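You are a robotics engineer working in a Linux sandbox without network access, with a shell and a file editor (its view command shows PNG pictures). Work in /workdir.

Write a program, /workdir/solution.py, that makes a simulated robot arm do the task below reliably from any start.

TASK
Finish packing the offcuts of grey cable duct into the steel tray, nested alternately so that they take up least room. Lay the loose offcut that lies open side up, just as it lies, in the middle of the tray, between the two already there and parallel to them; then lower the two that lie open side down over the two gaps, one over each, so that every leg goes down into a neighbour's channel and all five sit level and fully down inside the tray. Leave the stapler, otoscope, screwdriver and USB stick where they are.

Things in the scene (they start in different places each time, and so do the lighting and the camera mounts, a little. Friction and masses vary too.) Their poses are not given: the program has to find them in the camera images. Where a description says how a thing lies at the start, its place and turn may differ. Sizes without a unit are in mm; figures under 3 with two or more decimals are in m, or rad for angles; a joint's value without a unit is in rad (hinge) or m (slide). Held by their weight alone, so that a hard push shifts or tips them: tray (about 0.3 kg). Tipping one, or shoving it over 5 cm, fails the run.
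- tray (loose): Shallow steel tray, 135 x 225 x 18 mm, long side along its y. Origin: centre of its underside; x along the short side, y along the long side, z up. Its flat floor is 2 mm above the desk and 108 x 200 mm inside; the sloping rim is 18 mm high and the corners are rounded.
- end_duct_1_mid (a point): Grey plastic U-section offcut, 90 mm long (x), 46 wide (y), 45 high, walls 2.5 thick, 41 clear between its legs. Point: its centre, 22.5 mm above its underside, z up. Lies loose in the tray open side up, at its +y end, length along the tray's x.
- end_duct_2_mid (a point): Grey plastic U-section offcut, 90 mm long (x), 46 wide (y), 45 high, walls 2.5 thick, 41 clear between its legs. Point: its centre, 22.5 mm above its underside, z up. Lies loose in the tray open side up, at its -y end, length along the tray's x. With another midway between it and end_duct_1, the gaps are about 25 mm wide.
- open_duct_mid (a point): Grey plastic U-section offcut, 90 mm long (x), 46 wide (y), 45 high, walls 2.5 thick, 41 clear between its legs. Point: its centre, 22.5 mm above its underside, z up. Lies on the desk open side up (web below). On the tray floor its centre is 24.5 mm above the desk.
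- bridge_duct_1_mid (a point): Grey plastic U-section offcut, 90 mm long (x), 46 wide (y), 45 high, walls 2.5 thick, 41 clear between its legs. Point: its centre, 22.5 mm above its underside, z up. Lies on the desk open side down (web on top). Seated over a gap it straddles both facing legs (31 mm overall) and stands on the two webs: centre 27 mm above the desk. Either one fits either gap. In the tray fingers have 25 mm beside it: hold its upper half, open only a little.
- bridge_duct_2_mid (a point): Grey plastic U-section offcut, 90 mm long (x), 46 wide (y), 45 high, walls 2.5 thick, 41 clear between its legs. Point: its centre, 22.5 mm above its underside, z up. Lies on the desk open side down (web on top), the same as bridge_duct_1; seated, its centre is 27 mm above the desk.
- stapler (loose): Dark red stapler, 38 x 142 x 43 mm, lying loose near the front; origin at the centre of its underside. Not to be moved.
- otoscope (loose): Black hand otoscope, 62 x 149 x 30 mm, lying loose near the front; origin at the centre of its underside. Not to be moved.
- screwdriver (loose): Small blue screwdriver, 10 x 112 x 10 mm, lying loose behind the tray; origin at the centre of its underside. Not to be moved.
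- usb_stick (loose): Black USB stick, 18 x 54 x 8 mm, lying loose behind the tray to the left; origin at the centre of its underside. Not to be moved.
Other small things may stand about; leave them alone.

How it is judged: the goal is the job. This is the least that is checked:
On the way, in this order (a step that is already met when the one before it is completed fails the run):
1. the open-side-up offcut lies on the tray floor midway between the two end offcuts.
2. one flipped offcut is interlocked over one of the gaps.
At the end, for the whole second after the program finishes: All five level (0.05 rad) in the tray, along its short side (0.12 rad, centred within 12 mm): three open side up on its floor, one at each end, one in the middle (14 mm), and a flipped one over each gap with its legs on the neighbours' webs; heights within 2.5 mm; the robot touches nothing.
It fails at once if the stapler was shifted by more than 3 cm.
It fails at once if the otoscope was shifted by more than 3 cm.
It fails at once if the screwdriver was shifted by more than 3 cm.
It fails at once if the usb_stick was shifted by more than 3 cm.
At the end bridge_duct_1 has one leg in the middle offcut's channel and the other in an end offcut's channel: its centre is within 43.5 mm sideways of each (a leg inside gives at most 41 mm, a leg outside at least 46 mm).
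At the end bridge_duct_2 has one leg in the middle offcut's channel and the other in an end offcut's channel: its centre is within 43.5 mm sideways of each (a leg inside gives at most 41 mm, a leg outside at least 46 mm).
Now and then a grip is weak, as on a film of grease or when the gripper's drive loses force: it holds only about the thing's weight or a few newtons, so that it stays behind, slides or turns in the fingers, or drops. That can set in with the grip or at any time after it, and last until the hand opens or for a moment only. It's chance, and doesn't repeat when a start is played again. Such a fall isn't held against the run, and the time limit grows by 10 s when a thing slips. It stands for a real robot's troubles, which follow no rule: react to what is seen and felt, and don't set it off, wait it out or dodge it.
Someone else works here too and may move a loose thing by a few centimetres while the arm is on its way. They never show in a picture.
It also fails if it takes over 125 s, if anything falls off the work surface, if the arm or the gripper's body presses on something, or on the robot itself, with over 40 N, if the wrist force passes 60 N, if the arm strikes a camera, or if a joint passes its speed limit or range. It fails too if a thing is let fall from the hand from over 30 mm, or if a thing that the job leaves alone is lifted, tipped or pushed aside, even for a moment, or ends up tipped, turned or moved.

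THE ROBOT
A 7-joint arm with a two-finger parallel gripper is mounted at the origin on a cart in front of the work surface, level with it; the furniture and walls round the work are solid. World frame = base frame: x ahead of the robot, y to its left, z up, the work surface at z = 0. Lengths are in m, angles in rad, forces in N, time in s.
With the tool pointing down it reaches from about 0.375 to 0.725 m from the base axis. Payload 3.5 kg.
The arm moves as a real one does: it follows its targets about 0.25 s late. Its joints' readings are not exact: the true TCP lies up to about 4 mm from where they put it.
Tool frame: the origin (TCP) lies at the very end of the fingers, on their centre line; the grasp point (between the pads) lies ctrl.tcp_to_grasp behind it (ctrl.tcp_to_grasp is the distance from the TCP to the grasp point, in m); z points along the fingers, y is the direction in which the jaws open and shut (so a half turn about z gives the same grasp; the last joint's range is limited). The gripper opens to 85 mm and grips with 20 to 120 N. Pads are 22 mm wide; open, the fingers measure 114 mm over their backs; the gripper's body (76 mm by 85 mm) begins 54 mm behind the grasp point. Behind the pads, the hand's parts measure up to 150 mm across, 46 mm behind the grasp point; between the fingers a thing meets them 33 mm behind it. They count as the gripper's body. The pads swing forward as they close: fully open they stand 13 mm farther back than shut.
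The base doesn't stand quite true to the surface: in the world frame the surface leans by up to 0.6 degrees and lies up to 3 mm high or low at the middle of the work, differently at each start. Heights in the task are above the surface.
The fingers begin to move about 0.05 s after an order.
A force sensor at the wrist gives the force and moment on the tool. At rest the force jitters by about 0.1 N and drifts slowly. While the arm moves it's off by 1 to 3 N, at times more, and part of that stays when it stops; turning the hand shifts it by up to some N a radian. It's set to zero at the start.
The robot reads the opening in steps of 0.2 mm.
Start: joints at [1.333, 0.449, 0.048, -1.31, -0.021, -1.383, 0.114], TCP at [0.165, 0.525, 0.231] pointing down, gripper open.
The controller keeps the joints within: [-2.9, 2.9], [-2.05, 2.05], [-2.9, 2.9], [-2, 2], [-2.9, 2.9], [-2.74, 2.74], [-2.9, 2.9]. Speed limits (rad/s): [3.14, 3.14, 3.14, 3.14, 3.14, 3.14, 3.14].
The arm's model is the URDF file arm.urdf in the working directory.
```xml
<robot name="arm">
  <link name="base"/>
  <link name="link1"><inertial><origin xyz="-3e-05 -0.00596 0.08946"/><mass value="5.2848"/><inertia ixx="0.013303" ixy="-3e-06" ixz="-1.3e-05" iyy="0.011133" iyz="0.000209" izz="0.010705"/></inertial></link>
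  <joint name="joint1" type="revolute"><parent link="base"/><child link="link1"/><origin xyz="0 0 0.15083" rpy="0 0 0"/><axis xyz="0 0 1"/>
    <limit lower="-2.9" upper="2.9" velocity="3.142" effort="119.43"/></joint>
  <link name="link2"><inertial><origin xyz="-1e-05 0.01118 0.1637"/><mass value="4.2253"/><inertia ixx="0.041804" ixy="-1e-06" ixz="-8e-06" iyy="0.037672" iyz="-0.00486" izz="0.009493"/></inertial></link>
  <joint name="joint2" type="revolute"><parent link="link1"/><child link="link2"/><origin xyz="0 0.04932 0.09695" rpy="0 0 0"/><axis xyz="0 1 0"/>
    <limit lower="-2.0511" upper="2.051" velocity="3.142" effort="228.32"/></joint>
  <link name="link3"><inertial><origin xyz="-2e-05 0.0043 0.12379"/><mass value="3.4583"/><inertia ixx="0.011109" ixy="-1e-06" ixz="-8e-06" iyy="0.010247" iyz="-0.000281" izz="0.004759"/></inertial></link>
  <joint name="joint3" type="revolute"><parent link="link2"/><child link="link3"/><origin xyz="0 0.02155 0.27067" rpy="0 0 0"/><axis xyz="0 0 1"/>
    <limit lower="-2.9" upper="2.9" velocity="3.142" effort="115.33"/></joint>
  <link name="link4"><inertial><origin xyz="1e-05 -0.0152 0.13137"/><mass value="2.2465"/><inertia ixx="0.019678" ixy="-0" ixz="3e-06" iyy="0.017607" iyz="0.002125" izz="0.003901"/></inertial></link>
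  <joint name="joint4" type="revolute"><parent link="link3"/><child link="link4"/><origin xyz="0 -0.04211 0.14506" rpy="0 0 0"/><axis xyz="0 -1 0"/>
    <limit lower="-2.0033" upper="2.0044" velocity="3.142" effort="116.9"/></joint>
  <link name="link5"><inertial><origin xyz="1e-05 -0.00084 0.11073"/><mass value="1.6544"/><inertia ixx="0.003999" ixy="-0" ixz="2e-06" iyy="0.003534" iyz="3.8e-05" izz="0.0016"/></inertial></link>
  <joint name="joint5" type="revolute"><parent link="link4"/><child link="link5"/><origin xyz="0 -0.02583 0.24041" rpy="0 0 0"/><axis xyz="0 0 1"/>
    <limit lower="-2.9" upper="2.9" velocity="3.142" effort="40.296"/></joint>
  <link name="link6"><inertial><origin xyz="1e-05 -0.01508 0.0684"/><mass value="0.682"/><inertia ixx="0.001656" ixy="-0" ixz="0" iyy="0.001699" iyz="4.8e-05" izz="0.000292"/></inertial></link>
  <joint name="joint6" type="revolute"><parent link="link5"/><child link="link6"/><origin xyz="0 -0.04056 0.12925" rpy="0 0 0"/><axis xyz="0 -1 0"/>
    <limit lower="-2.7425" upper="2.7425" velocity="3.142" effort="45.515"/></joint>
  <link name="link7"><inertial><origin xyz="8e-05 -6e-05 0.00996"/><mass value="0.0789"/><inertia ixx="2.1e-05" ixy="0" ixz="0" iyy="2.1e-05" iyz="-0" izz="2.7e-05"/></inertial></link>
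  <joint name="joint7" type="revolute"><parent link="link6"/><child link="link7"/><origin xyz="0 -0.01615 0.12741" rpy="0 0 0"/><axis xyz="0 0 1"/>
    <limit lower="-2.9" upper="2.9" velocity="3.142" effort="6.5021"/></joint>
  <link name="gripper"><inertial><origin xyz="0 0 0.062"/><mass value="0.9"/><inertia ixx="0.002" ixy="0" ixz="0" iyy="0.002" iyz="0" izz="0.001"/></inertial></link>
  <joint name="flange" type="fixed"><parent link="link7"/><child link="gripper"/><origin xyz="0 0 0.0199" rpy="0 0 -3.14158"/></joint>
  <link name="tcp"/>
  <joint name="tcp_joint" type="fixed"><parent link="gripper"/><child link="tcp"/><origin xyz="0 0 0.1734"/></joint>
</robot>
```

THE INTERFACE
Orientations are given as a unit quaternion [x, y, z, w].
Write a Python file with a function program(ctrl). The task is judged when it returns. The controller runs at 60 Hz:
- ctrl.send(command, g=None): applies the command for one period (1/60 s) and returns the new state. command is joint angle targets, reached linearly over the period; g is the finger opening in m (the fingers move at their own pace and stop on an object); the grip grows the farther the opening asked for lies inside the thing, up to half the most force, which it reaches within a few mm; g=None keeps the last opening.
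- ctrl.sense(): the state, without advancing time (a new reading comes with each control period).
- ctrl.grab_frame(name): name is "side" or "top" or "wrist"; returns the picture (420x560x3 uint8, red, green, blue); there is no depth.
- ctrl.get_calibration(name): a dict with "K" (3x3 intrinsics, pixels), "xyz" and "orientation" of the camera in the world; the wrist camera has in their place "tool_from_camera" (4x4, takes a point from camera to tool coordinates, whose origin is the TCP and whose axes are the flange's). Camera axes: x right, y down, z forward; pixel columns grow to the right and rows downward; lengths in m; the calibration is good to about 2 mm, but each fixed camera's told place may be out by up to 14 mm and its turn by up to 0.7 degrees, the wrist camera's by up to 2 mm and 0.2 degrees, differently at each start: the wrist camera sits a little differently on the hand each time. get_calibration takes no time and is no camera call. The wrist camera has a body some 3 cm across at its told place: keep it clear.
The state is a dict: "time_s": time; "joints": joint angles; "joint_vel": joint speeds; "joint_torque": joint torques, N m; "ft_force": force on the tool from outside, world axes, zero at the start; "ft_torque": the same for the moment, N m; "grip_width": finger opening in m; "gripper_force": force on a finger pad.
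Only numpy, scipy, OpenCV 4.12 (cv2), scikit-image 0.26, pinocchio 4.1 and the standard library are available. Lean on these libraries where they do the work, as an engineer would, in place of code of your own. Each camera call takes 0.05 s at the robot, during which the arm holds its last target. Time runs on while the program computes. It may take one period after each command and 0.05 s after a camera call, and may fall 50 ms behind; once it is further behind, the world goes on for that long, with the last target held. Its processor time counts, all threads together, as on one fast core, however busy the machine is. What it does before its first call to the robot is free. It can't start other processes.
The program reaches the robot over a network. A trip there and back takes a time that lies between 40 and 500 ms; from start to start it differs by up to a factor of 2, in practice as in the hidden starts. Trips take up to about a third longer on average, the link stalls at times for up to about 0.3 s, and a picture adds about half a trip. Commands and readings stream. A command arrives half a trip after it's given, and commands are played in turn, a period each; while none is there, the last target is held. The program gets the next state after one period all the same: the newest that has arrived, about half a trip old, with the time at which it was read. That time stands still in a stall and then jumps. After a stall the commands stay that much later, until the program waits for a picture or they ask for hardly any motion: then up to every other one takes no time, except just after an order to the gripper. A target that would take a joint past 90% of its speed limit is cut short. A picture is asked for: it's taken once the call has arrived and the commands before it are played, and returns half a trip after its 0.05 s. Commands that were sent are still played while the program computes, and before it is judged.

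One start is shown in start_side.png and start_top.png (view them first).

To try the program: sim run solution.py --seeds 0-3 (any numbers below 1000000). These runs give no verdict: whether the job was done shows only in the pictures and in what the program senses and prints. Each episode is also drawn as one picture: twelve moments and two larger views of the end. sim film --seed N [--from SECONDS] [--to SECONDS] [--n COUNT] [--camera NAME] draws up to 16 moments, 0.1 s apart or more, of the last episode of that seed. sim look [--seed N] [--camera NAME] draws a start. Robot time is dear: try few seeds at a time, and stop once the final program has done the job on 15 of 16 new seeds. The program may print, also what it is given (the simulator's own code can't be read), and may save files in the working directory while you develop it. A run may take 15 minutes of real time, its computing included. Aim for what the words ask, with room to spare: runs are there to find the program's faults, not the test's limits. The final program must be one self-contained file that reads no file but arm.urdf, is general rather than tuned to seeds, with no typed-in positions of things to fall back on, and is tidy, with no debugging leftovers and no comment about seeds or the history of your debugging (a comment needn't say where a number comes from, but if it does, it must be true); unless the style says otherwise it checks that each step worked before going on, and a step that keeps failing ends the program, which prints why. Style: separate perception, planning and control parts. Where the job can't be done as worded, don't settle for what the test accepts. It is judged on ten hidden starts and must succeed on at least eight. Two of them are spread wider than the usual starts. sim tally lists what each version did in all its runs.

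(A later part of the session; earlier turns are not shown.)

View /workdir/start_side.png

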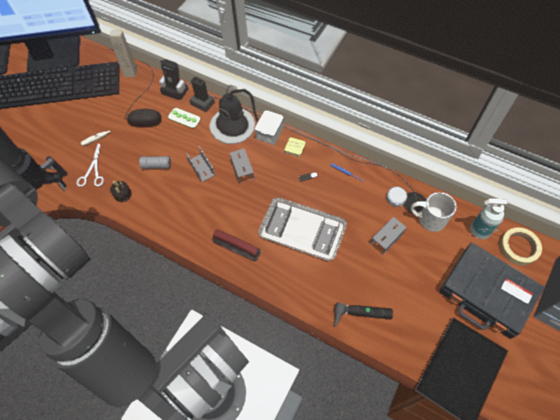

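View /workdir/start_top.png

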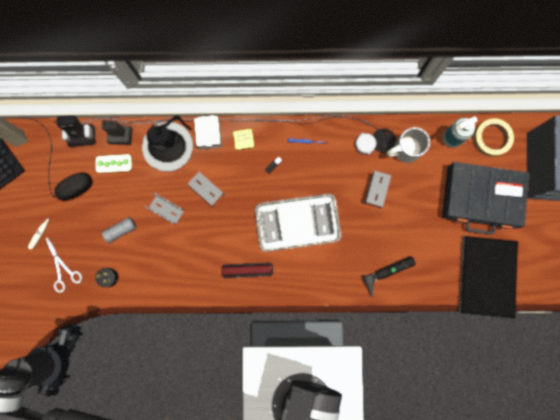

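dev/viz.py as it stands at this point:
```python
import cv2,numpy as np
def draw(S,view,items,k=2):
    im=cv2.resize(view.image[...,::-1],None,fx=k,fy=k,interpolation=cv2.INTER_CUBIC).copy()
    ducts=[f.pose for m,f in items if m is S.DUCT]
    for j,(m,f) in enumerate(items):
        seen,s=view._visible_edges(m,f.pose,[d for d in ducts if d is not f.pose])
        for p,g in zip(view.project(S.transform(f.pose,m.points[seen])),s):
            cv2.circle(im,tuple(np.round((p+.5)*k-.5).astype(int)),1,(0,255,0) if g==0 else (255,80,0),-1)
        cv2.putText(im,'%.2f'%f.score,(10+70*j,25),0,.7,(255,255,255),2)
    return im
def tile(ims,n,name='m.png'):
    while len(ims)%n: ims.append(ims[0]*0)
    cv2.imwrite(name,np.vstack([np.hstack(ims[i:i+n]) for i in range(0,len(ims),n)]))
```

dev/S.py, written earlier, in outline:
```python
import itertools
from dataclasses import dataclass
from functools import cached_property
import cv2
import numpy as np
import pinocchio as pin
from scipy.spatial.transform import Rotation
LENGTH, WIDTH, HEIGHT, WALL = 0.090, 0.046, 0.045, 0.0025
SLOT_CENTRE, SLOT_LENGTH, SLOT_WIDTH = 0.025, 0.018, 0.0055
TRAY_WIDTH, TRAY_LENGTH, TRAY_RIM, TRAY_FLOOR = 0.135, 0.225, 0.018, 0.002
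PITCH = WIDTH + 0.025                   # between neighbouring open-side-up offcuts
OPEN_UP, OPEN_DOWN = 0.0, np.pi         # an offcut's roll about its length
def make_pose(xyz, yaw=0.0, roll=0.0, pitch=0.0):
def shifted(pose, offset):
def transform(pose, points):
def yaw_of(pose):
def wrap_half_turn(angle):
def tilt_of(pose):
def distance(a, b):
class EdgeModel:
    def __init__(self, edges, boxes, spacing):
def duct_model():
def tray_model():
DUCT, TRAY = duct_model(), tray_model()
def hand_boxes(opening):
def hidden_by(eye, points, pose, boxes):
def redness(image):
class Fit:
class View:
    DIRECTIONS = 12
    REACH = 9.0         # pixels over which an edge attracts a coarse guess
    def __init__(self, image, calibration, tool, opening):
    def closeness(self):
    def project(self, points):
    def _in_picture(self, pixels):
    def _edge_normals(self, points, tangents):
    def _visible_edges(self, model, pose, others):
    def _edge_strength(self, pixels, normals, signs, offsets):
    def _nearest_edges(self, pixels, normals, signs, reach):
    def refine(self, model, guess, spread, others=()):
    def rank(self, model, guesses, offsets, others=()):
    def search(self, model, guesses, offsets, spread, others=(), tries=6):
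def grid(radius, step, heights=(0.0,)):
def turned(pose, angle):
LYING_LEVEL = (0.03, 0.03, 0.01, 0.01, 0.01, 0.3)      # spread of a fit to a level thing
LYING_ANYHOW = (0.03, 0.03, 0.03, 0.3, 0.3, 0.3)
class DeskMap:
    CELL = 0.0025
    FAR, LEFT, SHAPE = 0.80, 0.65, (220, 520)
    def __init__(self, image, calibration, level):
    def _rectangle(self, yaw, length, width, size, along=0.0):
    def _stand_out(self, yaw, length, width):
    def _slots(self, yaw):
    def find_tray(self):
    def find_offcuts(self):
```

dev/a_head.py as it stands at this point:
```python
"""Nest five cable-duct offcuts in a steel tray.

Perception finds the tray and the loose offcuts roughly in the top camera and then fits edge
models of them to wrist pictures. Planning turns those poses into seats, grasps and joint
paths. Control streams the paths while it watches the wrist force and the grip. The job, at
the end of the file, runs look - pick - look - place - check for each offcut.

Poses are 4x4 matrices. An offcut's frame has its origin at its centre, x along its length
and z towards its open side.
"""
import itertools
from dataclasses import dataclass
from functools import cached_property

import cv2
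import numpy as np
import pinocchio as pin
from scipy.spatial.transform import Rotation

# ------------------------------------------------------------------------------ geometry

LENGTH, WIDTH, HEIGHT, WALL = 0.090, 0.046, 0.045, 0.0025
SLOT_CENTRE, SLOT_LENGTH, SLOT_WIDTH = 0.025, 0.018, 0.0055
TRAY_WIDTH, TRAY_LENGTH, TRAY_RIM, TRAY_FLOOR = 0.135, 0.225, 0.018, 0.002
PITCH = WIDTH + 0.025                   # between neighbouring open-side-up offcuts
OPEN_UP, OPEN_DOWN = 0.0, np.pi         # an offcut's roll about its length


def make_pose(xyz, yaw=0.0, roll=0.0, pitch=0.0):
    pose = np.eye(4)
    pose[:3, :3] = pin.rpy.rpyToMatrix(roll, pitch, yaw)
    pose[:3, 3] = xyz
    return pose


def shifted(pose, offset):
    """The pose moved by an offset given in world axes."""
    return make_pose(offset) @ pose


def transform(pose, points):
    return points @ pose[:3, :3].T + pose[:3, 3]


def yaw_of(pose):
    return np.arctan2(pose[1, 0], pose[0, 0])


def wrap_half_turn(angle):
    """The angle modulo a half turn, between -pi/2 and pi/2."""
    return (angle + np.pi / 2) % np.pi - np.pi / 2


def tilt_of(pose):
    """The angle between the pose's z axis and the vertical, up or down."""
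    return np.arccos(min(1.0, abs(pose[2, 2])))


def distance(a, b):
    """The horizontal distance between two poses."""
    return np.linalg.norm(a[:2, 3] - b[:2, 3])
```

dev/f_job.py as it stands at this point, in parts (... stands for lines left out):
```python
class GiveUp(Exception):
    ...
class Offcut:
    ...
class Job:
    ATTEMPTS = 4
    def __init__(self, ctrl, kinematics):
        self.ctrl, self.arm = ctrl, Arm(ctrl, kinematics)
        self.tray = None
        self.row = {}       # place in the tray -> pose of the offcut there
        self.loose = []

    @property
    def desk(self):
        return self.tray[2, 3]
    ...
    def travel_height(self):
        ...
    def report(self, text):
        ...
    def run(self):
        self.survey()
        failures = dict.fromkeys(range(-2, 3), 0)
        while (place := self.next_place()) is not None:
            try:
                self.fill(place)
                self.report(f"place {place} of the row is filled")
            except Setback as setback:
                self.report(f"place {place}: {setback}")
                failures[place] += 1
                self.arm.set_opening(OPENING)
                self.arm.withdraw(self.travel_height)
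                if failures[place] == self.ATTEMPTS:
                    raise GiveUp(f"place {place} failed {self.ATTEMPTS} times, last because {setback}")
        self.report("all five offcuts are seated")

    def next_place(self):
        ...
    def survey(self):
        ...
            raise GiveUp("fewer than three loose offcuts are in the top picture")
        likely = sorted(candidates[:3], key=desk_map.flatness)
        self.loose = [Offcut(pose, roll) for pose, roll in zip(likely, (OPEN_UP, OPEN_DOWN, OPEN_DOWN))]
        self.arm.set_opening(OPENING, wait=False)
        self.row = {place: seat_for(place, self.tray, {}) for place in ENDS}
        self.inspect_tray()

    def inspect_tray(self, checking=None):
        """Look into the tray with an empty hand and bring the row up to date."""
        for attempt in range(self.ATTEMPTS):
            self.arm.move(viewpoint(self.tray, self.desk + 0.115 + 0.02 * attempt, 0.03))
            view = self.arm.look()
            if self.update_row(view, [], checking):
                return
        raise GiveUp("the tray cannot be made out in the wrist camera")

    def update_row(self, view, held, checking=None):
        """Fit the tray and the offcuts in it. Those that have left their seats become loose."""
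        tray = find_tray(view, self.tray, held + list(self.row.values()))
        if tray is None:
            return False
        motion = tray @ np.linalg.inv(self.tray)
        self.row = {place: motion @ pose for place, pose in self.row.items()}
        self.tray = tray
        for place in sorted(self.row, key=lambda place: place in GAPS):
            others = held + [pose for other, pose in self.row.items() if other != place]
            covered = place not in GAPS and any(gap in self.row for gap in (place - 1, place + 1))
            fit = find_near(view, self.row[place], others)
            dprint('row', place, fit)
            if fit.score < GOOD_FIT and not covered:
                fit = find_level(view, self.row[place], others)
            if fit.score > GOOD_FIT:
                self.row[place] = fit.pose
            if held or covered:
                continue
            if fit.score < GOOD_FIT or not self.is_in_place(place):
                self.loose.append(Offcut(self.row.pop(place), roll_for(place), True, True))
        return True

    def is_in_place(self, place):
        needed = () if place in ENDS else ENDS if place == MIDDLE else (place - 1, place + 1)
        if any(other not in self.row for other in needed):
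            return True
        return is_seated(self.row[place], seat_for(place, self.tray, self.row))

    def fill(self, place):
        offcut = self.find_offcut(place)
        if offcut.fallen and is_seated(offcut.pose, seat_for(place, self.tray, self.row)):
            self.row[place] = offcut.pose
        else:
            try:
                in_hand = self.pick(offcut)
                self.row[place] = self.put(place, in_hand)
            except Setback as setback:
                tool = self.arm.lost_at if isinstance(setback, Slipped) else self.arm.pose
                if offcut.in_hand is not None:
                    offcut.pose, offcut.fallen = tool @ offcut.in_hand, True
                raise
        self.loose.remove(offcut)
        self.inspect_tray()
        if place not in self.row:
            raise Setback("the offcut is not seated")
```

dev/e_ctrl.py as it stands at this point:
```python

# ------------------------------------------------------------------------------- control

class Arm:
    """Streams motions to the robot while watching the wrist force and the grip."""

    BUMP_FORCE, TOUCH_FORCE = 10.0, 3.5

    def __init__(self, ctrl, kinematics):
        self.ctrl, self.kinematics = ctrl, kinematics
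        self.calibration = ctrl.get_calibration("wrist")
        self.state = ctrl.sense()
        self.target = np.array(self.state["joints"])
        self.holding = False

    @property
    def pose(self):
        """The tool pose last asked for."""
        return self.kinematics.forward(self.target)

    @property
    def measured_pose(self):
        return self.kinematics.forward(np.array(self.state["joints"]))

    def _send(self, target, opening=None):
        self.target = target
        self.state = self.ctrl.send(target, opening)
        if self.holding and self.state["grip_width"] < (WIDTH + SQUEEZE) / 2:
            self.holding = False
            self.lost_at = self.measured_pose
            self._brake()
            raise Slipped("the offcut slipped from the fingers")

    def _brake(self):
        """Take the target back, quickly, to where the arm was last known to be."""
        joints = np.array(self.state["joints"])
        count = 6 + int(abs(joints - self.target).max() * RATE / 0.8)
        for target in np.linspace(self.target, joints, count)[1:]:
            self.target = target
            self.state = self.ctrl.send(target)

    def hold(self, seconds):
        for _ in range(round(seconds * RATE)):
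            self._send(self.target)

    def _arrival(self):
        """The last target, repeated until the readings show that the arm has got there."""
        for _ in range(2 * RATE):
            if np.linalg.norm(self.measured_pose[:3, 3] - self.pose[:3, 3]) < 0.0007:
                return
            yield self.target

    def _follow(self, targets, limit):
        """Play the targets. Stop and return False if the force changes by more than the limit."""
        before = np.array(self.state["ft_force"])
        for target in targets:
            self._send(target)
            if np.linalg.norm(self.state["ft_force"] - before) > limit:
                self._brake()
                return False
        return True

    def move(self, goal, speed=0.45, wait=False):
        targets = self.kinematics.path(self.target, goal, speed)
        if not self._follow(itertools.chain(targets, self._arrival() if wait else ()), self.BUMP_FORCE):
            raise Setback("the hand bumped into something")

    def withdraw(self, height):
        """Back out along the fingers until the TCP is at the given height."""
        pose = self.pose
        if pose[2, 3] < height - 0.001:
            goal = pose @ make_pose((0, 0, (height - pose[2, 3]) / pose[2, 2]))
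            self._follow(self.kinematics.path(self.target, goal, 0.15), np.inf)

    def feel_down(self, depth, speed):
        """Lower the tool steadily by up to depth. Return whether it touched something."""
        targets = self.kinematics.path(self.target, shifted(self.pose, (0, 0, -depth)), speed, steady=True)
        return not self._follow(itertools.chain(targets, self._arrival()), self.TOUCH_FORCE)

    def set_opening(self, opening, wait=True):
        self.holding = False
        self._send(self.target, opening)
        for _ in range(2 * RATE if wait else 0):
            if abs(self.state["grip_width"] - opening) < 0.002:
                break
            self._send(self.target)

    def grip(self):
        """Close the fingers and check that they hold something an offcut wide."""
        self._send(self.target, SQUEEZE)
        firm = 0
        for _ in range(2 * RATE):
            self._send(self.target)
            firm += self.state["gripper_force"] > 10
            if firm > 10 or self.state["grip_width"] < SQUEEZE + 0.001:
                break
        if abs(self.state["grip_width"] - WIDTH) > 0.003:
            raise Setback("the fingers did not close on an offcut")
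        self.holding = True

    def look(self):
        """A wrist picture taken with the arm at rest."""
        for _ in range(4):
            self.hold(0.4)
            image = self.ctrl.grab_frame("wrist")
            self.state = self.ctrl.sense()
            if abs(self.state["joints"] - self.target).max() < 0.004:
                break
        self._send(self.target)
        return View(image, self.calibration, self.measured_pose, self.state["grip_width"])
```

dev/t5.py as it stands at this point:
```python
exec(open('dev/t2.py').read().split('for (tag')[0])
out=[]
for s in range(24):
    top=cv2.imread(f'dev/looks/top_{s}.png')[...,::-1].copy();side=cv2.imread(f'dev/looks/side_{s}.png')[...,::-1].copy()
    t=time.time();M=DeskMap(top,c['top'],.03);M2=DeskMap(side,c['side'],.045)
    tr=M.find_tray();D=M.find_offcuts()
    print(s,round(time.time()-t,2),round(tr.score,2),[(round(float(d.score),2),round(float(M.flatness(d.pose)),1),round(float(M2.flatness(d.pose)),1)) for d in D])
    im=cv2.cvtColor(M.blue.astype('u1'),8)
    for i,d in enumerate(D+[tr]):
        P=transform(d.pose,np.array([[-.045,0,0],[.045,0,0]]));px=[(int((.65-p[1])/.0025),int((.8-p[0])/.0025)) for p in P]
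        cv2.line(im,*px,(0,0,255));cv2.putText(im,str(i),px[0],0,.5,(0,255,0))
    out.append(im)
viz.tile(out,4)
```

```bash
cd /workdir; python - <<'E'
s=open('dev/a_head.py').read()
s=s.replace("from scipy.spatial","from scipy.interpolate import CubicSpline\nfrom scipy.spatial").replace("# ------------------------------------------------------------------------------ geometry\n\n","# ------------------------------------------------------------------------------ geometry\n\nRATE = 60                               # control periods a second\n")
open('dev/a_head.py','w').write(s)
s=open('dev/f_job.py').read()
s=s[:s.index("    def fill(self")]
s=s.replace('''        self.loose = []

''','''        self.loose = []
        self.vacant = []    # spots on the desk from which an offcut was taken
        self.in_hand = None # pose of the gripped offcut in the tool frame

''',1)
s=s.replace('''                self.arm.set_opening(OPENING)
                self.arm.withdraw(self.travel_height)
''','').replace("inspect_tray(self, checking=None)","inspect_tray(self)").replace(", [], checking)",", [])").replace("held, checking=None","held")
s+='''    def others_than(self, offcut):
        return list(self.row.values()) + [o.pose for o in self.loose if o.seen and o is not offcut]

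    def fill(self, place):
        """Bring an offcut to a place in the row and check that it is seated."""
        seat = seat_for(place, self.tray, self.row)
        for offcut in self.loose:
            if offcut.fallen and offcut.roll != roll_for(place) and distance(offcut.pose, seat) < LENGTH:
                self.locate(offcut)
                self.handle(offcut, self.park)
        offcut = self.choose(place, seat)
        if not is_seated(offcut.pose, seat):
            self.handle(offcut, lambda offcut: self.put(offcut, place))
        self.loose.remove(offcut)
        self.row[place] = offcut.pose
        self.inspect_tray()
        if place not in self.row:
            raise Setback("the offcut is not seated")

    def choose(self, place, seat):
        """The nearest loose offcut that belongs the right way up for the place, freshly located."""
        roll = roll_for(place)
        for offcut in sorted(self.loose, key=lambda o: (o.roll != roll, not o.fallen, distance(o.pose, seat))):
            if offcut.roll == roll or not offcut.seen:
                self.locate(offcut)
                if offcut.roll == roll:
                    return offcut
        raise GiveUp("no loose offcut lies the right way up for the next place")

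    def locate(self, offcut):
        """Look at an offcut from above, and find its pose and which way up it is."""
        height = self.desk + 0.135 if offcut.fallen else self.travel_height
        self.arm.withdraw(height)
        self.arm.move(viewpoint(headed(offcut.pose, yaw_of(self.tray)), height, 0.015))
        view, others = self.arm.look(), self.others_than(offcut)
        if offcut.fallen:
            fit = find_fallen(view, offcut.pose, self.desk, others)
        else:
            centre = (*offcut.pose[:2, 3], self.desk + HEIGHT / 2)
            rolls = [offcut.roll] if offcut.seen else [OPEN_UP, OPEN_DOWN]
            fit = max((find_level(view, make_pose(centre, yaw_of(offcut.pose), roll), others)
                       for roll in rolls), key=lambda fit: fit.score)
        dprint('locate', 0, fit)
        if fit.score < GOOD_FIT:
            self.search_desk(offcut)
            raise Setback("the offcut is not where it was expected")
        if not offcut.seen:
            offcut.roll, offcut.seen = OPEN_UP if fit.pose[2, 2] > 0 else OPEN_DOWN, True
        offcut.pose = fit.pose

    def search_desk(self, offcut):
        """Move out of the top camera's way and take the nearest unclaimed offcut for a lost one."""
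        self.arm.withdraw(self.travel_height)
        self.arm.move(self.arm.start)
        desk_map = DeskMap(self.ctrl.grab_frame("top"), self.ctrl.get_calibration("top"))
        claimed = [other.pose for other in self.loose if other is not offcut]
        found = [pose for pose in desk_map.find_offcuts(self.tray)
                 if all(distance(pose, other) > WIDTH for other in claimed)]
        if found:
            offcut.pose = make_pose(found[0][:3, 3], yaw_of(found[0]), offcut.roll)
        offcut.fallen = offcut.seen

    def handle(self, offcut, deliver):
        """Pick an offcut up and deliver it. Whatever happens, end with an empty, raised hand."""
        try:
            self.pick(offcut)
            try:
                deliver(offcut)
            except Setback:
                if self.arm.holding:
                    self.park(offcut)
                raise
        except Slipped:
            offcut.pose, offcut.fallen = self.arm.lost_at @ self.in_hand, True
            raise
        finally:
            if not self.arm.holding:
                self.arm.set_opening(RELEASE_OPENING)
                self.arm.withdraw(self.travel_height)
                self.arm.set_opening(OPENING, wait=False)

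    def pick(self, offcut):
        """Line up just above an offcut until it is seen to lie still there, grip it and lift it."""
        if tilt_of(offcut.pose) > 0.8 or offcut.pose[2, 2] * np.cos(offcut.roll) < 0:
            raise GiveUp("an offcut has rolled over")
        pose = headed(offcut.pose, yaw_of(self.tray))
        for _ in range(self.ATTEMPTS):
            self.arm.move(grasp_for(pose) @ make_pose((0, 0, -GRASP_DEPTH - 0.012)), 0.25)
            view, others = self.arm.look(), self.others_than(offcut)
            fit = view.refine(DUCT, pose, LYING_ANYHOW, others) if offcut.fallen else find_near(view, pose, others)
            if fit.score < GOOD_FIT:
                fit = find_level(view, pose, others)
            dprint('pregrasp', 0, fit)
            if fit.score < GOOD_FIT:
                raise Setback("the offcut is no longer under the hand")
            moved, pose = distance(fit.pose, pose), fit.pose
            offcut.pose = pose
            if moved < 0.004:
                break
        else:
            raise Setback("the offcut does not lie still")
        grasp = grasp_for(pose)
        self.arm.move(grasp @ make_pose((0, 0, -GRASP_DEPTH - 0.002)))
        self.arm.move(grasp, 0.05)
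        self.arm.grip()
        self.in_hand = np.linalg.inv(grasp) @ pose
        if not offcut.fallen:
            self.vacant.append(pose)
        self.arm.withdraw(max(self.travel_height, grasp[2, 3] + 0.025))

    def carry_to(self, pose, clearance, speed=0.3):
        """Bring the held offcut over a pose, with its underside the clearance above the desk."""
        above = shifted(pose, (0, 0, self.desk + clearance + HEIGHT / 2 - pose[2, 3]))
        self.arm.move(above @ np.linalg.inv(self.in_hand), speed)

    def check_hold(self, view):
        """Measure how the offcut sits in the fingers, and return its pose."""
        fit = find_in_hand(view, self.in_hand)
        dprint('hand', 0, Fit(np.linalg.inv(view.tool) @ fit.pose, fit.score))
        if fit.score < GOOD_FIT:
            raise Setback("the held offcut cannot be made out")
        self.in_hand = np.linalg.inv(view.tool) @ fit.pose
        return fit.pose

    def line_up(self, place):
        """Hover until one picture shows the held offcut right above its seat. Return the seat."""
        for _ in range(self.ATTEMPTS):
            self.carry_to(seat_for(place, self.tray, self.row), CARRY_CLEARANCE)
            view = self.arm.look()
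            held = self.check_hold(view)
            if not self.update_row(view, [held]):
                continue
            seat = seat_for(place, self.tray, self.row)
            dprint('seat', place, Fit(np.linalg.inv(seat) @ held, 0))
            if not all(self.is_in_place(other) for other in self.row if abs(other - place) <= 2 - place % 2):
                raise Setback("a neighbour has left its seat")
            if distance(held, seat) < 0.004 and abs(wrap_half_turn(yaw_of(held) - yaw_of(seat))) < 0.04:
                return seat
        raise Setback("the offcut could not be lined up with its seat")

    def put(self, offcut, place):
        """Lower the held offcut into its seat by feel, and let go once it stands there."""
        for _ in range(2):
            seat = self.line_up(place)
            self.carry_to(seat, TRAY_FLOOR + HEIGHT + 0.004)
            touched = self.arm.feel_down((self.arm.pose @ self.in_hand)[2, 3] - seat[2, 3] + 0.004, 0.015)
            pose = self.arm.measured_pose @ self.in_hand
            dprint('touch', touched, Fit(np.linalg.inv(seat) @ pose, 0))
            if touched and not is_seated(pose, seat):
                pose = self.check_hold(self.arm.look())
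            if not touched or is_seated(pose, seat):
                offcut.pose = seat
                self.arm.set_opening(RELEASE_OPENING)
                return
            self.arm.withdraw(self.travel_height)
        raise Setback("the offcut does not go down into its seat")

    def park(self, offcut):
        """Set the held offcut down on a clear spot of the desk, or else where it came from."""
        spot = self.vacant.pop() if self.vacant else offcut.pose
        spot = headed(make_pose(spot[:3, 3], yaw_of(spot), offcut.roll), yaw_of(self.tray))
        self.arm.withdraw(self.travel_height)
        self.carry_to(spot, CARRY_CLEARANCE)
        self.arm.feel_down((self.arm.pose @ self.in_hand)[2, 3] - spot[2, 3] + 0.004, 0.025)
        self.arm.set_opening(RELEASE_OPENING)
        offcut.pose, offcut.fallen = spot, False
        self.arm.withdraw(self.travel_height)
        self.inspect_tray()


def program(ctrl):
    cv2.setNumThreads(1)
    kinematics = Kinematics()
    job = Job(ctrl, kinematics)
    try:
        job.run()
    except (GiveUp, Setback) as reason:
        job.report(f"stopped: {reason}")
'''
open('dev/f_job.py','w').write(s)
s=open('dev/e_ctrl.py').read()
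s=s.replace("        self.holding = False\n\n    @property","        self.start = self.pose\n        self.holding = False\n        self.lost_at = None     # the tool's pose when a held offcut was last lost\n\n    @property",1)
open('dev/e_ctrl.py','w').write(s)
E
cat > dev/wrap.py <<'E'

import pickle, time as _t
REC={'log':[],'views':[],'fits':[]}
def dprint(tag,n,fit):
    p=fit.pose; REC['fits'].append((len(REC['views'])-1,tag,n,p,fit.score))
    if VERBOSE: print('     ',REC['log'][-1][2]['time_s'],tag,n,np.round(p[:3,3]*1000,1),np.round(pin.rpy.matrixToRpy(p[:3,:3].copy()),3),round(float(fit.score),2))
_vi=View.__init__
def _init(self,*a):
    REC['views'].append(a+(REC['log'][-1][2]['time_s'],)); _vi(self,*a)
View.__init__=_init
class Spy:
    def __init__(s,c): s.c=c; s.tcp_to_grasp=c.tcp_to_grasp
    def __getattr__(s,n): return getattr(s.c,n)
    def send(s,q,g=None):
        g=HOOK(q,g)
        st=s.c.send(q,g); REC['log'].append((np.array(q),g,st)); return st
HOOK=lambda q,g:g
VERBOSE=True
_program=program
def program(ctrl):
    np.set_printoptions(suppress=True)
    name='dev/rec/%05d.pkl'%int(ctrl.get_calibration('top')['xyz'][0]*1e5); print(name)
    try: _program(Spy(ctrl))
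    finally: pickle.dump(REC,open(name,'wb'))
E
cat > dev/mk.sh <<'E'
cd /workdir; cat dev/[a-f]_*.py > dev/S.py; grep -v 'dprint(' dev/S.py > solution.py; cat dev/S.py dev/wrap.py > dev/run.py
E
mkdir -p dev/rec; sh dev/mk.sh; sed -i 's/M=DeskMap(top,c\[.top.\],.03);M2=.*/M=DeskMap(top,c["top"])/; s/D=M.find_offcuts()/D=[Fit(p,0) for p in M.find_offcuts(tr.pose)]/; s/,round(float(M2.flatness(d.pose)),1)//' dev/t5.py; OMP_NUM_THREADS=1 python dev/t5.py | head -24; sim run dev/run.py --seeds 4
```

```text
0 4.0 0.98 [(0.0, 27.6), (0.0, 21.6), (0.0, 6.9), (0.0, 3.6), (0.0, 2.7)]
1 0.56 0.98 [(0.0, 30.1), (0.0, 26.6), (0.0, 4.9), (0.0, 3.7), (0.0, 2.5)]
2 0.56 0.97 [(0.0, 27.0), (0.0, 24.0), (0.0, 4.2), (0.0, 3.1), (0.0, 2.4)]
3 0.4 0.96 [(0.0, 27.1), (0.0, 8.6), (0.0, 25.6), (0.0, 3.5), (0.0, 3.1)]
4 0.74 0.97 [(0.0, 29.7), (0.0, 28.7), (0.0, 4.5), (0.0, 3.5), (0.0, 2.7)]
5 0.41 0.94 [(0.0, 25.3), (0.0, 24.8), (0.0, 3.7), (0.0, 2.5), (0.0, 3.3)]
6 0.58 0.97 [(0.0, 30.2), (0.0, 20.9), (0.0, 5.4), (0.0, 3.2), (0.0, 2.8)]
7 0.44 0.97 [(0.0, 34.2), (0.0, 4.2), (0.0, 33.9), (0.0, 3.6), (0.0, 2.4)]
8 0.47 0.94 [(0.0, 34.5), (0.0, 27.4), (0.0, 6.3), (0.0, 2.7), (0.0, 3.4)]
9 0.52 0.96 [(0.0, 20.9), (0.0, 28.5), (0.0, 2.7), (0.0, 2.2), (0.0, 3.1)]
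10 0.41 0.95 [(0.0, 24.0), (0.0, 23.3), (0.0, 3.4), (0.0, 4.0), (0.0, 2.9)]
11 0.42 0.99 [(0.0, 32.7), (0.0, 23.8), (0.0, 6.0), (0.0, 2.8), (0.0, 2.8)]
12 0.51 0.96 [(0.0, 27.3), (0.0, 20.3), (0.0, 5.6), (0.0, 3.2), (0.0, 2.5)]
13 0.49 0.97 [(0.0, 30.3), (0.0, 20.5), (0.0, 7.4), (0.0, 3.8)]
14 1.18 0.97 [(0.0, 25.0), (0.0, 22.9), (0.0, 6.3), (0.0, 3.8), (0.0, 2.7)]
15 1.51 0.98 [(0.0, 37.1), (0.0, 37.2), (0.0, 4.1), (0.0, 3.6), (0.0, 2.1)]
16 0.36 0.95 [(0.0, 27.1), (0.0, 29.5), (0.0, 5.8), (0.0, 3.2), (0.0, 2.5)]
17 0.57 0.97 [(0.0, 23.6), (0.0, 37.2), (0.0, 3.7), (0.0, 2.1), (0.0, 3.6)]
18 0.53 0.93 [(0.0, 22.5), (0.0, 21.5), (0.0, 7.0), (0.0, 3.5), (0.0, 2.7)]
19 0.6 0.94 [(0.0, 22.5), (0.0, 25.6), (0.0, 3.0), (0.0, 2.4), (0.0, 3.6)]
20 0.54 0.98 [(0.0, 31.1), (0.0, 27.2), (0.0, 4.0), (0.0, 3.6), (0.0, 4.6)]
21 0.61 0.97 [(0.0, 22.7), (0.0, 25.5), (0.0, 9.5), (0.0, 2.4), (0.0, 3.5)]
22 0.49 0.94 [(0.0, 21.0), (0.0, 23.0), (0.0, 3.9), (0.0, 3.0), (0.0, 3.3)]
23 1.48 0.96 [(0.0, 23.0), (0.0, 24.4), (0.0, 8.8), (0.0, 4.4), (0.0, 3.2)]
seed 4: ran (44.41 s, 4.51 s of it while the program computed)
  peaks (forces smoothed over 0.04 s; joint_speed as a share of its limit): {'wrist_N': 42.94, 'joint_speed': 0.3}
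  printed:
    dev/rec/34380.pkl
          4.5083 row -2 [466.4 -64.1  24.4] [-0.003  0.001  0.082] 0.86
          4.5083 row 2 [455.3  80.1  24.9] [0.006 0.001 0.087] 0.86
          6.8083 locate 0 [538.3 252.5  22.6] [ 0.004  0.002 -0.085] 0.86
          8.6833 pregrasp 0 [538.1 252.6  22.5] [ 0.006  0.002 -0.079] 0.87
          14.15 hand 0 [-0.4  0.2  3.6] [-3.14  -0.015  0.003] 0.8
          14.15 row -2 [466.  -63.9  25.3] [-0.002  0.001  0.086] 0.79
          14.15 row 2 [454.9  79.2  27.1] [0.008 0.002 0.087] 0.76
          14.15 seat 0 [ 0.2  0.5 65.4] [ 0.001  0.015 -0.005] 0.0
          19.1083 touch True [ 0.4 -0.1 -0.8] [-0.    -0.001 -0.001] 0.0
          21.8167 row -2 [466.1 -64.   24.7] [-0.002  0.002  0.082] 0.87
          21.8167 row 2 [455.   80.2  25.2] [0.01  0.002 0.085] 0.87
          21.8167 row 0 [460.9   8.   23.1] [0.003 0.002 0.092] 0.81
      21.8 s  place 0 of the row is filled
          24.3417 locate 0 [ 578.3 -283.3   23.4] [-3.141 -0.    -0.349] 0.97
          26.0917 pregrasp 0 [ 578.2 -282.3   21.7] [ 3.139  0.004 -0.35 ] 0.86
          31.575 hand 0 [-0.8 -0.   1.9] [-0.001 -0.019 -0.002] 0.83
          31.575 row -2 [466.2 -62.9  26.9] [0.001 0.001 0.078] 0.76
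          31.575 row 2 [455.5  79.6  27.9] [0.014 0.003 0.086] 0.82
          31.575 row 0 [460.6   8.7  23.5] [0.002 0.002 0.088] 0.77
          31.575 seat -1 [ -0.8   1.2 -65.6] [-0.001 -0.019 -0.005] 0.0
          36.5333 touch True [ 0.4 -0.  -0.2] [-0.     0.001  0.001] 0.0
          39.2667 row -2 [465.1 -63.9  24.7] [0.    0.002 0.08 ] 0.84
          39.2667 row 2 [454.2  80.5  25.6] [0.013 0.003 0.084] 0.85
          39.2667 row 0 [460.    8.1  24.4] [0.002 0.004 0.089] 0.89
          39.2667 row -1 [463.2 -27.   28. ] [-3.142  0.001  0.082] 0.66
      39.3 s  place -1: the offcut is not seated
          41.75 locate 0 [468.5 -73.4  35.7] [1.56  0.042 0.07 ] 0.77
      42.9 s  stopped: an offcut has rolled over
seed 4 drawn, picture: /workdir/pics/film_5_4.png
1 run
```

```bash
cd /workdir; cat > dev/show.py <<'E'
import sys;sys.path.insert(0,'dev')
import viz,pickle,numpy as np,S,cv2
from S import *
R=pickle.load(open('dev/rec/%s.pkl'%sys.argv[1],'rb'))
ids=[int(a) for a in sys.argv[2:]] or range(len(R['views']))
ims=[]
for i in ids:
    v=View(*R['views'][i][:4]);it=[]
    for j,tag,n,p,s in R['fits']:
        if j==i and tag in('row','locate','pregrasp','hand'): it.append((DUCT,Fit(v.tool@p if tag=='hand' else p,s)))
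    im=viz.draw(S,v,it);cv2.putText(im,'#%d %.1fs'%(i,R['views'][i][4]),(10,820),0,1,(255,255,255),2);ims.append(im if len(ids)<5 else cv2.resize(im,None,fx=.6,fy=.6,interpolation=cv2.INTER_AREA))
viz.tile(ims,2 if len(ids)<5 else 3)
E
cat > dev/log.py <<'E'
import sys;sys.path.insert(0,'dev')
import pickle,numpy as np,base
np.set_printoptions(precision=1,suppress=True)
R=pickle.load(open('dev/rec/%s.pkl'%sys.argv[1],'rb'));a,b,k=map(float,sys.argv[2:5])
for q,g,s in [l for l in R['log'] if a<=l[2]['time_s']<=b][::int(k)]:
    print('%.2f'%s['time_s'],base.fk(q)[:3,3]*1000,base.fk(s['joints'])[:3,3]*1000,s['ft_force'],'%.1f %.1f'%(s['grip_width']*1000,s['gripper_force']),g)
E
python dev/show.py 34380 3 6 7 8; python dev/log.py 34380 9 11.6 8;python dev/log.py 34380 18.3 20 3; python dev/log.py 34380 35.8 37.2 3
```

View /workdir/m.png

```text
9.00 [538.3 252.3  56.7] [537.8 253.4  57.2] [ 0.2  0.7 -0.1] 56.1 0.0 None
9.12 [538.2 252.4  52.7] [537.9 253.1  57.2] [0.3 0.4 0.2] 56.1 0.0 None
9.25 [538.2 252.5  48.1] [538.  252.9  57.1] [0.3 0.5 0.1] 56.1 0.0 None
9.38 [538.2 252.5  47. ] [538.3 252.6  57. ] [0.1 0.7 0.4] 56.1 0.0 None
9.48 [538.2 252.5  46.2] [538.9 252.7  56.1] [0.3 0.6 0.5] 56.1 0.0 None
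9.67 [538.2 252.5  42.6] [539.2 252.8  51.7] [0.5 0.7 0.4] 56.1 0.0 None
9.80 [538.1 252.5  36.7] [538.7 252.5  48.9] [0.3 0.4 0.2] 56.1 0.0 None
9.93 [538.1 252.6  30.2] [538.5 252.4  47.5] [0.3 0.7 0.3] 56.1 0.0 None
10.03 [538.1 252.6  25.3] [538.5 252.4  45.8] [-0.1  0.6 -0. ] 56.1 0.0 None
10.18 [538.1 252.6  23.2] [538.4 252.4  41.4] [0.1 0.9 0.4] 56.1 0.0 None
10.32 [538.1 252.6  23. ] [538.3 252.3  35.6] [ 0.1  0.6 -0.4] 56.1 0.0 None
10.47 [538.1 252.6  23. ] [538.2 252.4  29.8] [ 0.   0.6 -0. ] 56.1 0.0 None
10.59 [538.1 252.6  23. ] [538.1 252.5  26.2] [-0.   0.6 -0.3] 54.7 0.0 None
10.72 [538.1 252.6  23. ] [539.  253.   25.3] [-0.8  3.4 20. ] 44.6 65.1 None
10.87 [538.1 252.6  23. ] [539.  253.   25.4] [-2.6  1.6 17. ] 44.6 64.7 None
10.99 [538.1 252.6  26.2] [539.1 253.   25.3] [-3.3  1.5 17.5] 44.6 64.7 None
11.13 [538.1 252.5  37.5] [539.1 253.   25.3] [-3.5  1.3 17.7] 44.6 64.7 None
11.25 [538.2 252.4  55.4] [539.1 253.   25.3] [-3.4  1.2 17.5] 44.6 64.7 None
11.38 [538.2 252.3  74.5] [539.  253.   25.3] [-3.1  1.5 17.2] 44.6 64.7 None
11.48 [538.2 252.2  88.7] [538.9 252.9  25.7] [ 0.8  1.  -1.8] 44.6 62.6 None
18.30 [460.7   7.9  32. ] [460.7   7.9  40.4] [-0.2  0.1 -1.3] 44.6 62.6 None
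18.38 [460.7   7.9  31.3] [460.7   7.9  39.3] [ 0.2  0.5 -1. ] 44.6 62.6 None
18.42 [460.7   7.9  30.5] [460.7   7.9  38.7] [-0.   0.3 -0.6] 44.6 62.6 None
18.46 [460.7   7.9  29.8] [460.7   7.9  38.1] [-0.2  0.6 -0.5] 44.6 62.6 None
18.50 [460.7   7.9  29. ] [460.7   7.9  37.5] [-0.1  0.7 -0.7] 44.6 62.6 None
18.55 [460.7   7.9  28.3] [460.7   7.9  36.7] [-0.   0.4 -0.7] 44.6 62.6 None
18.60 [460.7   7.9  27.5] [460.7   7.9  36. ] [-0.1  0.7 -0.8] 44.6 62.6 None
18.68 [460.7   7.9  26.8] [460.7   7.9  34.8] [-0.2  0.7 -0.7] 44.6 62.6 None
18.72 [460.7   7.9  26. ] [460.7   7.9  34.2] [-0.   0.7 -0.7] 44.6 62.6 None
18.77 [460.7   7.9  25.8] [460.7   7.9  33.5] [ 0.   0.7 -0.6] 44.6 62.6 None
18.77 [460.7   7.9  25.8] [460.7   7.9  33.5] [ 0.   0.7 -0.6] 44.6 62.6 None
18.82 [460.7   7.9  25.8] [460.7   7.9  32.7] [-0.1  0.8 -0.8] 44.6 62.6 None
18.91 [460.7   7.9  25.8] [460.7   7.9  31.3] [ 0.1  0.5 -0.5] 44.6 62.6 None
18.97 [460.7   7.9  25.8] [460.7   7.8  30.5] [ 0.2  0.5 -0.5] 44.6 62.6 None
19.00 [460.7   7.9  25.8] [460.7   7.8  30. ] [ 0.1  0.7 -0.4] 44.6 62.6 None
19.05 [460.7   7.9  25.8] [460.9   7.8  29.4] [0.2 0.5 4.3] 44.6 63.2 None
19.07 [460.8   7.8  27.9] [461.    7.8  29.2] [-0.3  0.9  7.6] 44.6 63.6 None
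19.12 [460.9   7.8  29.4] [461.2   7.9  28.9] [-1.2  1.  14.7] 44.6 64.4 0.052
19.21 [460.9   7.8  29.4] [461.3   7.9  28.8] [-4.9  0.7 26. ] 44.6 65.8 None
19.27 [460.9   7.8  29.4] [461.3   7.9  28.7] [-6.5  0.5 30.1] 44.6 66.3 None
19.31 [460.9   7.8  29.4] [461.3   7.9  28.7] [-7.4  0.7 32. ] 44.6 66.6 None
19.34 [460.9   7.8  29.4] [461.3   7.9  28.7] [-7.7  0.7 33.8] 44.6 66.8 None
19.42 [460.9   7.8  29.4] [461.3   7.9  28.7] [-7.8  0.8 33.7] 44.6 66.8 None
19.47 [460.9   7.8  29.4] [462.    8.1  27.9] [ 0.2  0.8 -1.1] 49.4 0.0 None
19.52 [460.9   7.8  29.4] [461.7   8.   27.8] [0.3 0.7 0.3] 51.9 0.0 None
19.56 [460.9   7.8  29.7] [461.2   7.9  27.8] [-0.4  0.7 -0. ] 52.1 0.0 None
19.61 [460.9   7.8  30.8] [461.    7.9  27.8] [0.  0.7 0.2] 52.1 0.0 None
19.65 [460.8   7.8  33.2] [460.7   7.9  27.8] [0.2 0.8 0.2] 52.1 0.0 None
19.69 [460.8   7.8  36.9] [460.4   7.8  27.8] [0.  0.4 0.2] 52.1 0.0 None
19.73 [460.7   7.8  41.9] [460.3   7.8  27.8] [-0.1  0.5  0.1] 52.1 0.0 None
19.80 [460.6   7.8  48. ] [460.    7.8  27.8] [-0.1  0.9  0.1] 52.1 0.0 None
19.87 [460.5   7.8  54.9] [459.9   7.7  27.9] [0.1 0.7 0.1] 52.1 0.0 None
19.92 [460.4   7.8  62.2] [459.8   7.7  28.2] [0.1 0.7 0.2] 52.1 0.0 None
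19.98 [460.3   7.8  69.5] [459.6   7.7  28.9] [0.2 0.7 0. ] 52.1 0.0 None
35.80 [464.2 -27.1  29.9] [464.2 -27.   40. ] [ 0.3  0.9 -1.2] 44.8 61.8 None
35.84 [464.2 -27.1  29.1] [464.2 -27.   39.3] [-0.   0.7 -0.9] 44.8 61.8 None
35.89 [464.2 -27.1  28.4] [464.2 -27.   38.6] [ 0.3  0.6 -0.9] 44.8 61.8 None
35.92 [464.2 -27.1  27.6] [464.2 -27.   38.2] [ 0.3  0.5 -1.3] 44.8 61.8 None
35.97 [464.2 -27.1  26.9] [464.2 -27.   37.5] [ 0.   0.2 -0.9] 44.8 61.8 None
36.05 [464.2 -27.1  26.1] [464.2 -27.   36.2] [ 0.1  0.7 -1.1] 44.8 61.8 None
36.10 [464.2 -27.1  25.6] [464.2 -27.   35.5] [-0.2  1.2 -1.1] 44.8 61.8 None
36.15 [464.2 -27.1  25.6] [464.2 -27.   34.7] [ 0.2  0.8 -1.1] 44.8 61.8 None
36.18 [464.2 -27.1  25.6] [464.2 -27.   34.2] [ 0.1  0.8 -1. ] 44.8 61.8 None
36.23 [464.2 -27.1  25.6] [464.2 -27.   33.5] [ 0.4  1.2 -1.2] 44.8 61.8 None
36.28 [464.2 -27.1  25.6] [464.2 -27.   32.7] [ 0.3  0.8 -0.7] 44.8 61.8 None
36.36 [464.2 -27.1  25.6] [464.2 -27.   31.6] [ 0.   0.6 -0.9] 44.8 61.8 None
36.39 [464.2 -27.1  25.6] [464.2 -27.   31.1] [-0.1  0.8 -1.2] 44.8 61.8 None
36.44 [464.2 -27.1  25.6] [464.2 -27.   30.4] [-0.2  0.9  4. ] 44.8 62.3 None
36.50 [464.2 -27.   28.5] [464.5 -27.   30. ] [-1.1  0.9 12. ] 44.8 63.2 None
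36.54 [464.2 -27.   30.4] [464.6 -27.   29.8] [-2.2  1.4 17.6] 44.8 63.8 0.052
36.59 [464.2 -27.   30.4] [464.8 -27.   29.6] [-3.9  1.8 25.1] 44.8 64.7 None
36.63 [464.2 -27.   30.4] [464.9 -27.   29.5] [-5.4  2.1 31.2] 44.8 65.4 None
36.68 [464.2 -27.   30.4] [464.9 -26.9  29.4] [-7.4  2.7 36.7] 44.8 66.0 None
36.75 [464.2 -27.   30.4] [464.9 -26.9  29.4] [-9.2  3.2 41.7] 44.8 66.7 None
36.80 [464.2 -27.   30.4] [464.9 -26.9  29.4] [-9.3  3.  42.4] 44.8 66.8 None
36.85 [464.2 -27.   30.4] [465.3 -26.8  29.1] [ 0.2 -2.2  1.9] 46.2 0.8 None
36.90 [464.2 -27.   30.4] [465.9 -26.9  28.3] [ 0.5  0.6 -0.2] 51.7 0.0 0.052
36.95 [464.2 -27.   30.6] [465.  -27.   28.2] [0.2 0.7 0. ] 52.1 0.0 None
37.00 [464.2 -27.   31.4] [464.4 -27.2  28.2] [ 0.4  0.4 -0.5] 52.1 0.0 None
37.05 [464.2 -27.   33.4] [463.9 -27.2  28.2] [ 0.2  0.6 -0.2] 52.1 0.0 None
37.11 [464.1 -27.   36.8] [463.5 -27.2  28.2] [ 0.3  0.6 -0.4] 52.1 0.0 None
37.15 [464.  -27.   41.5] [463.3 -27.2  28.2] [ 0.3  0.7 -0.4] 52.1 0.0 None
37.20 [463.9 -27.1  47.4] [463.2 -27.2  28.5] [ 0.3  0.8 -0.5] 52.1 0.0 None
```

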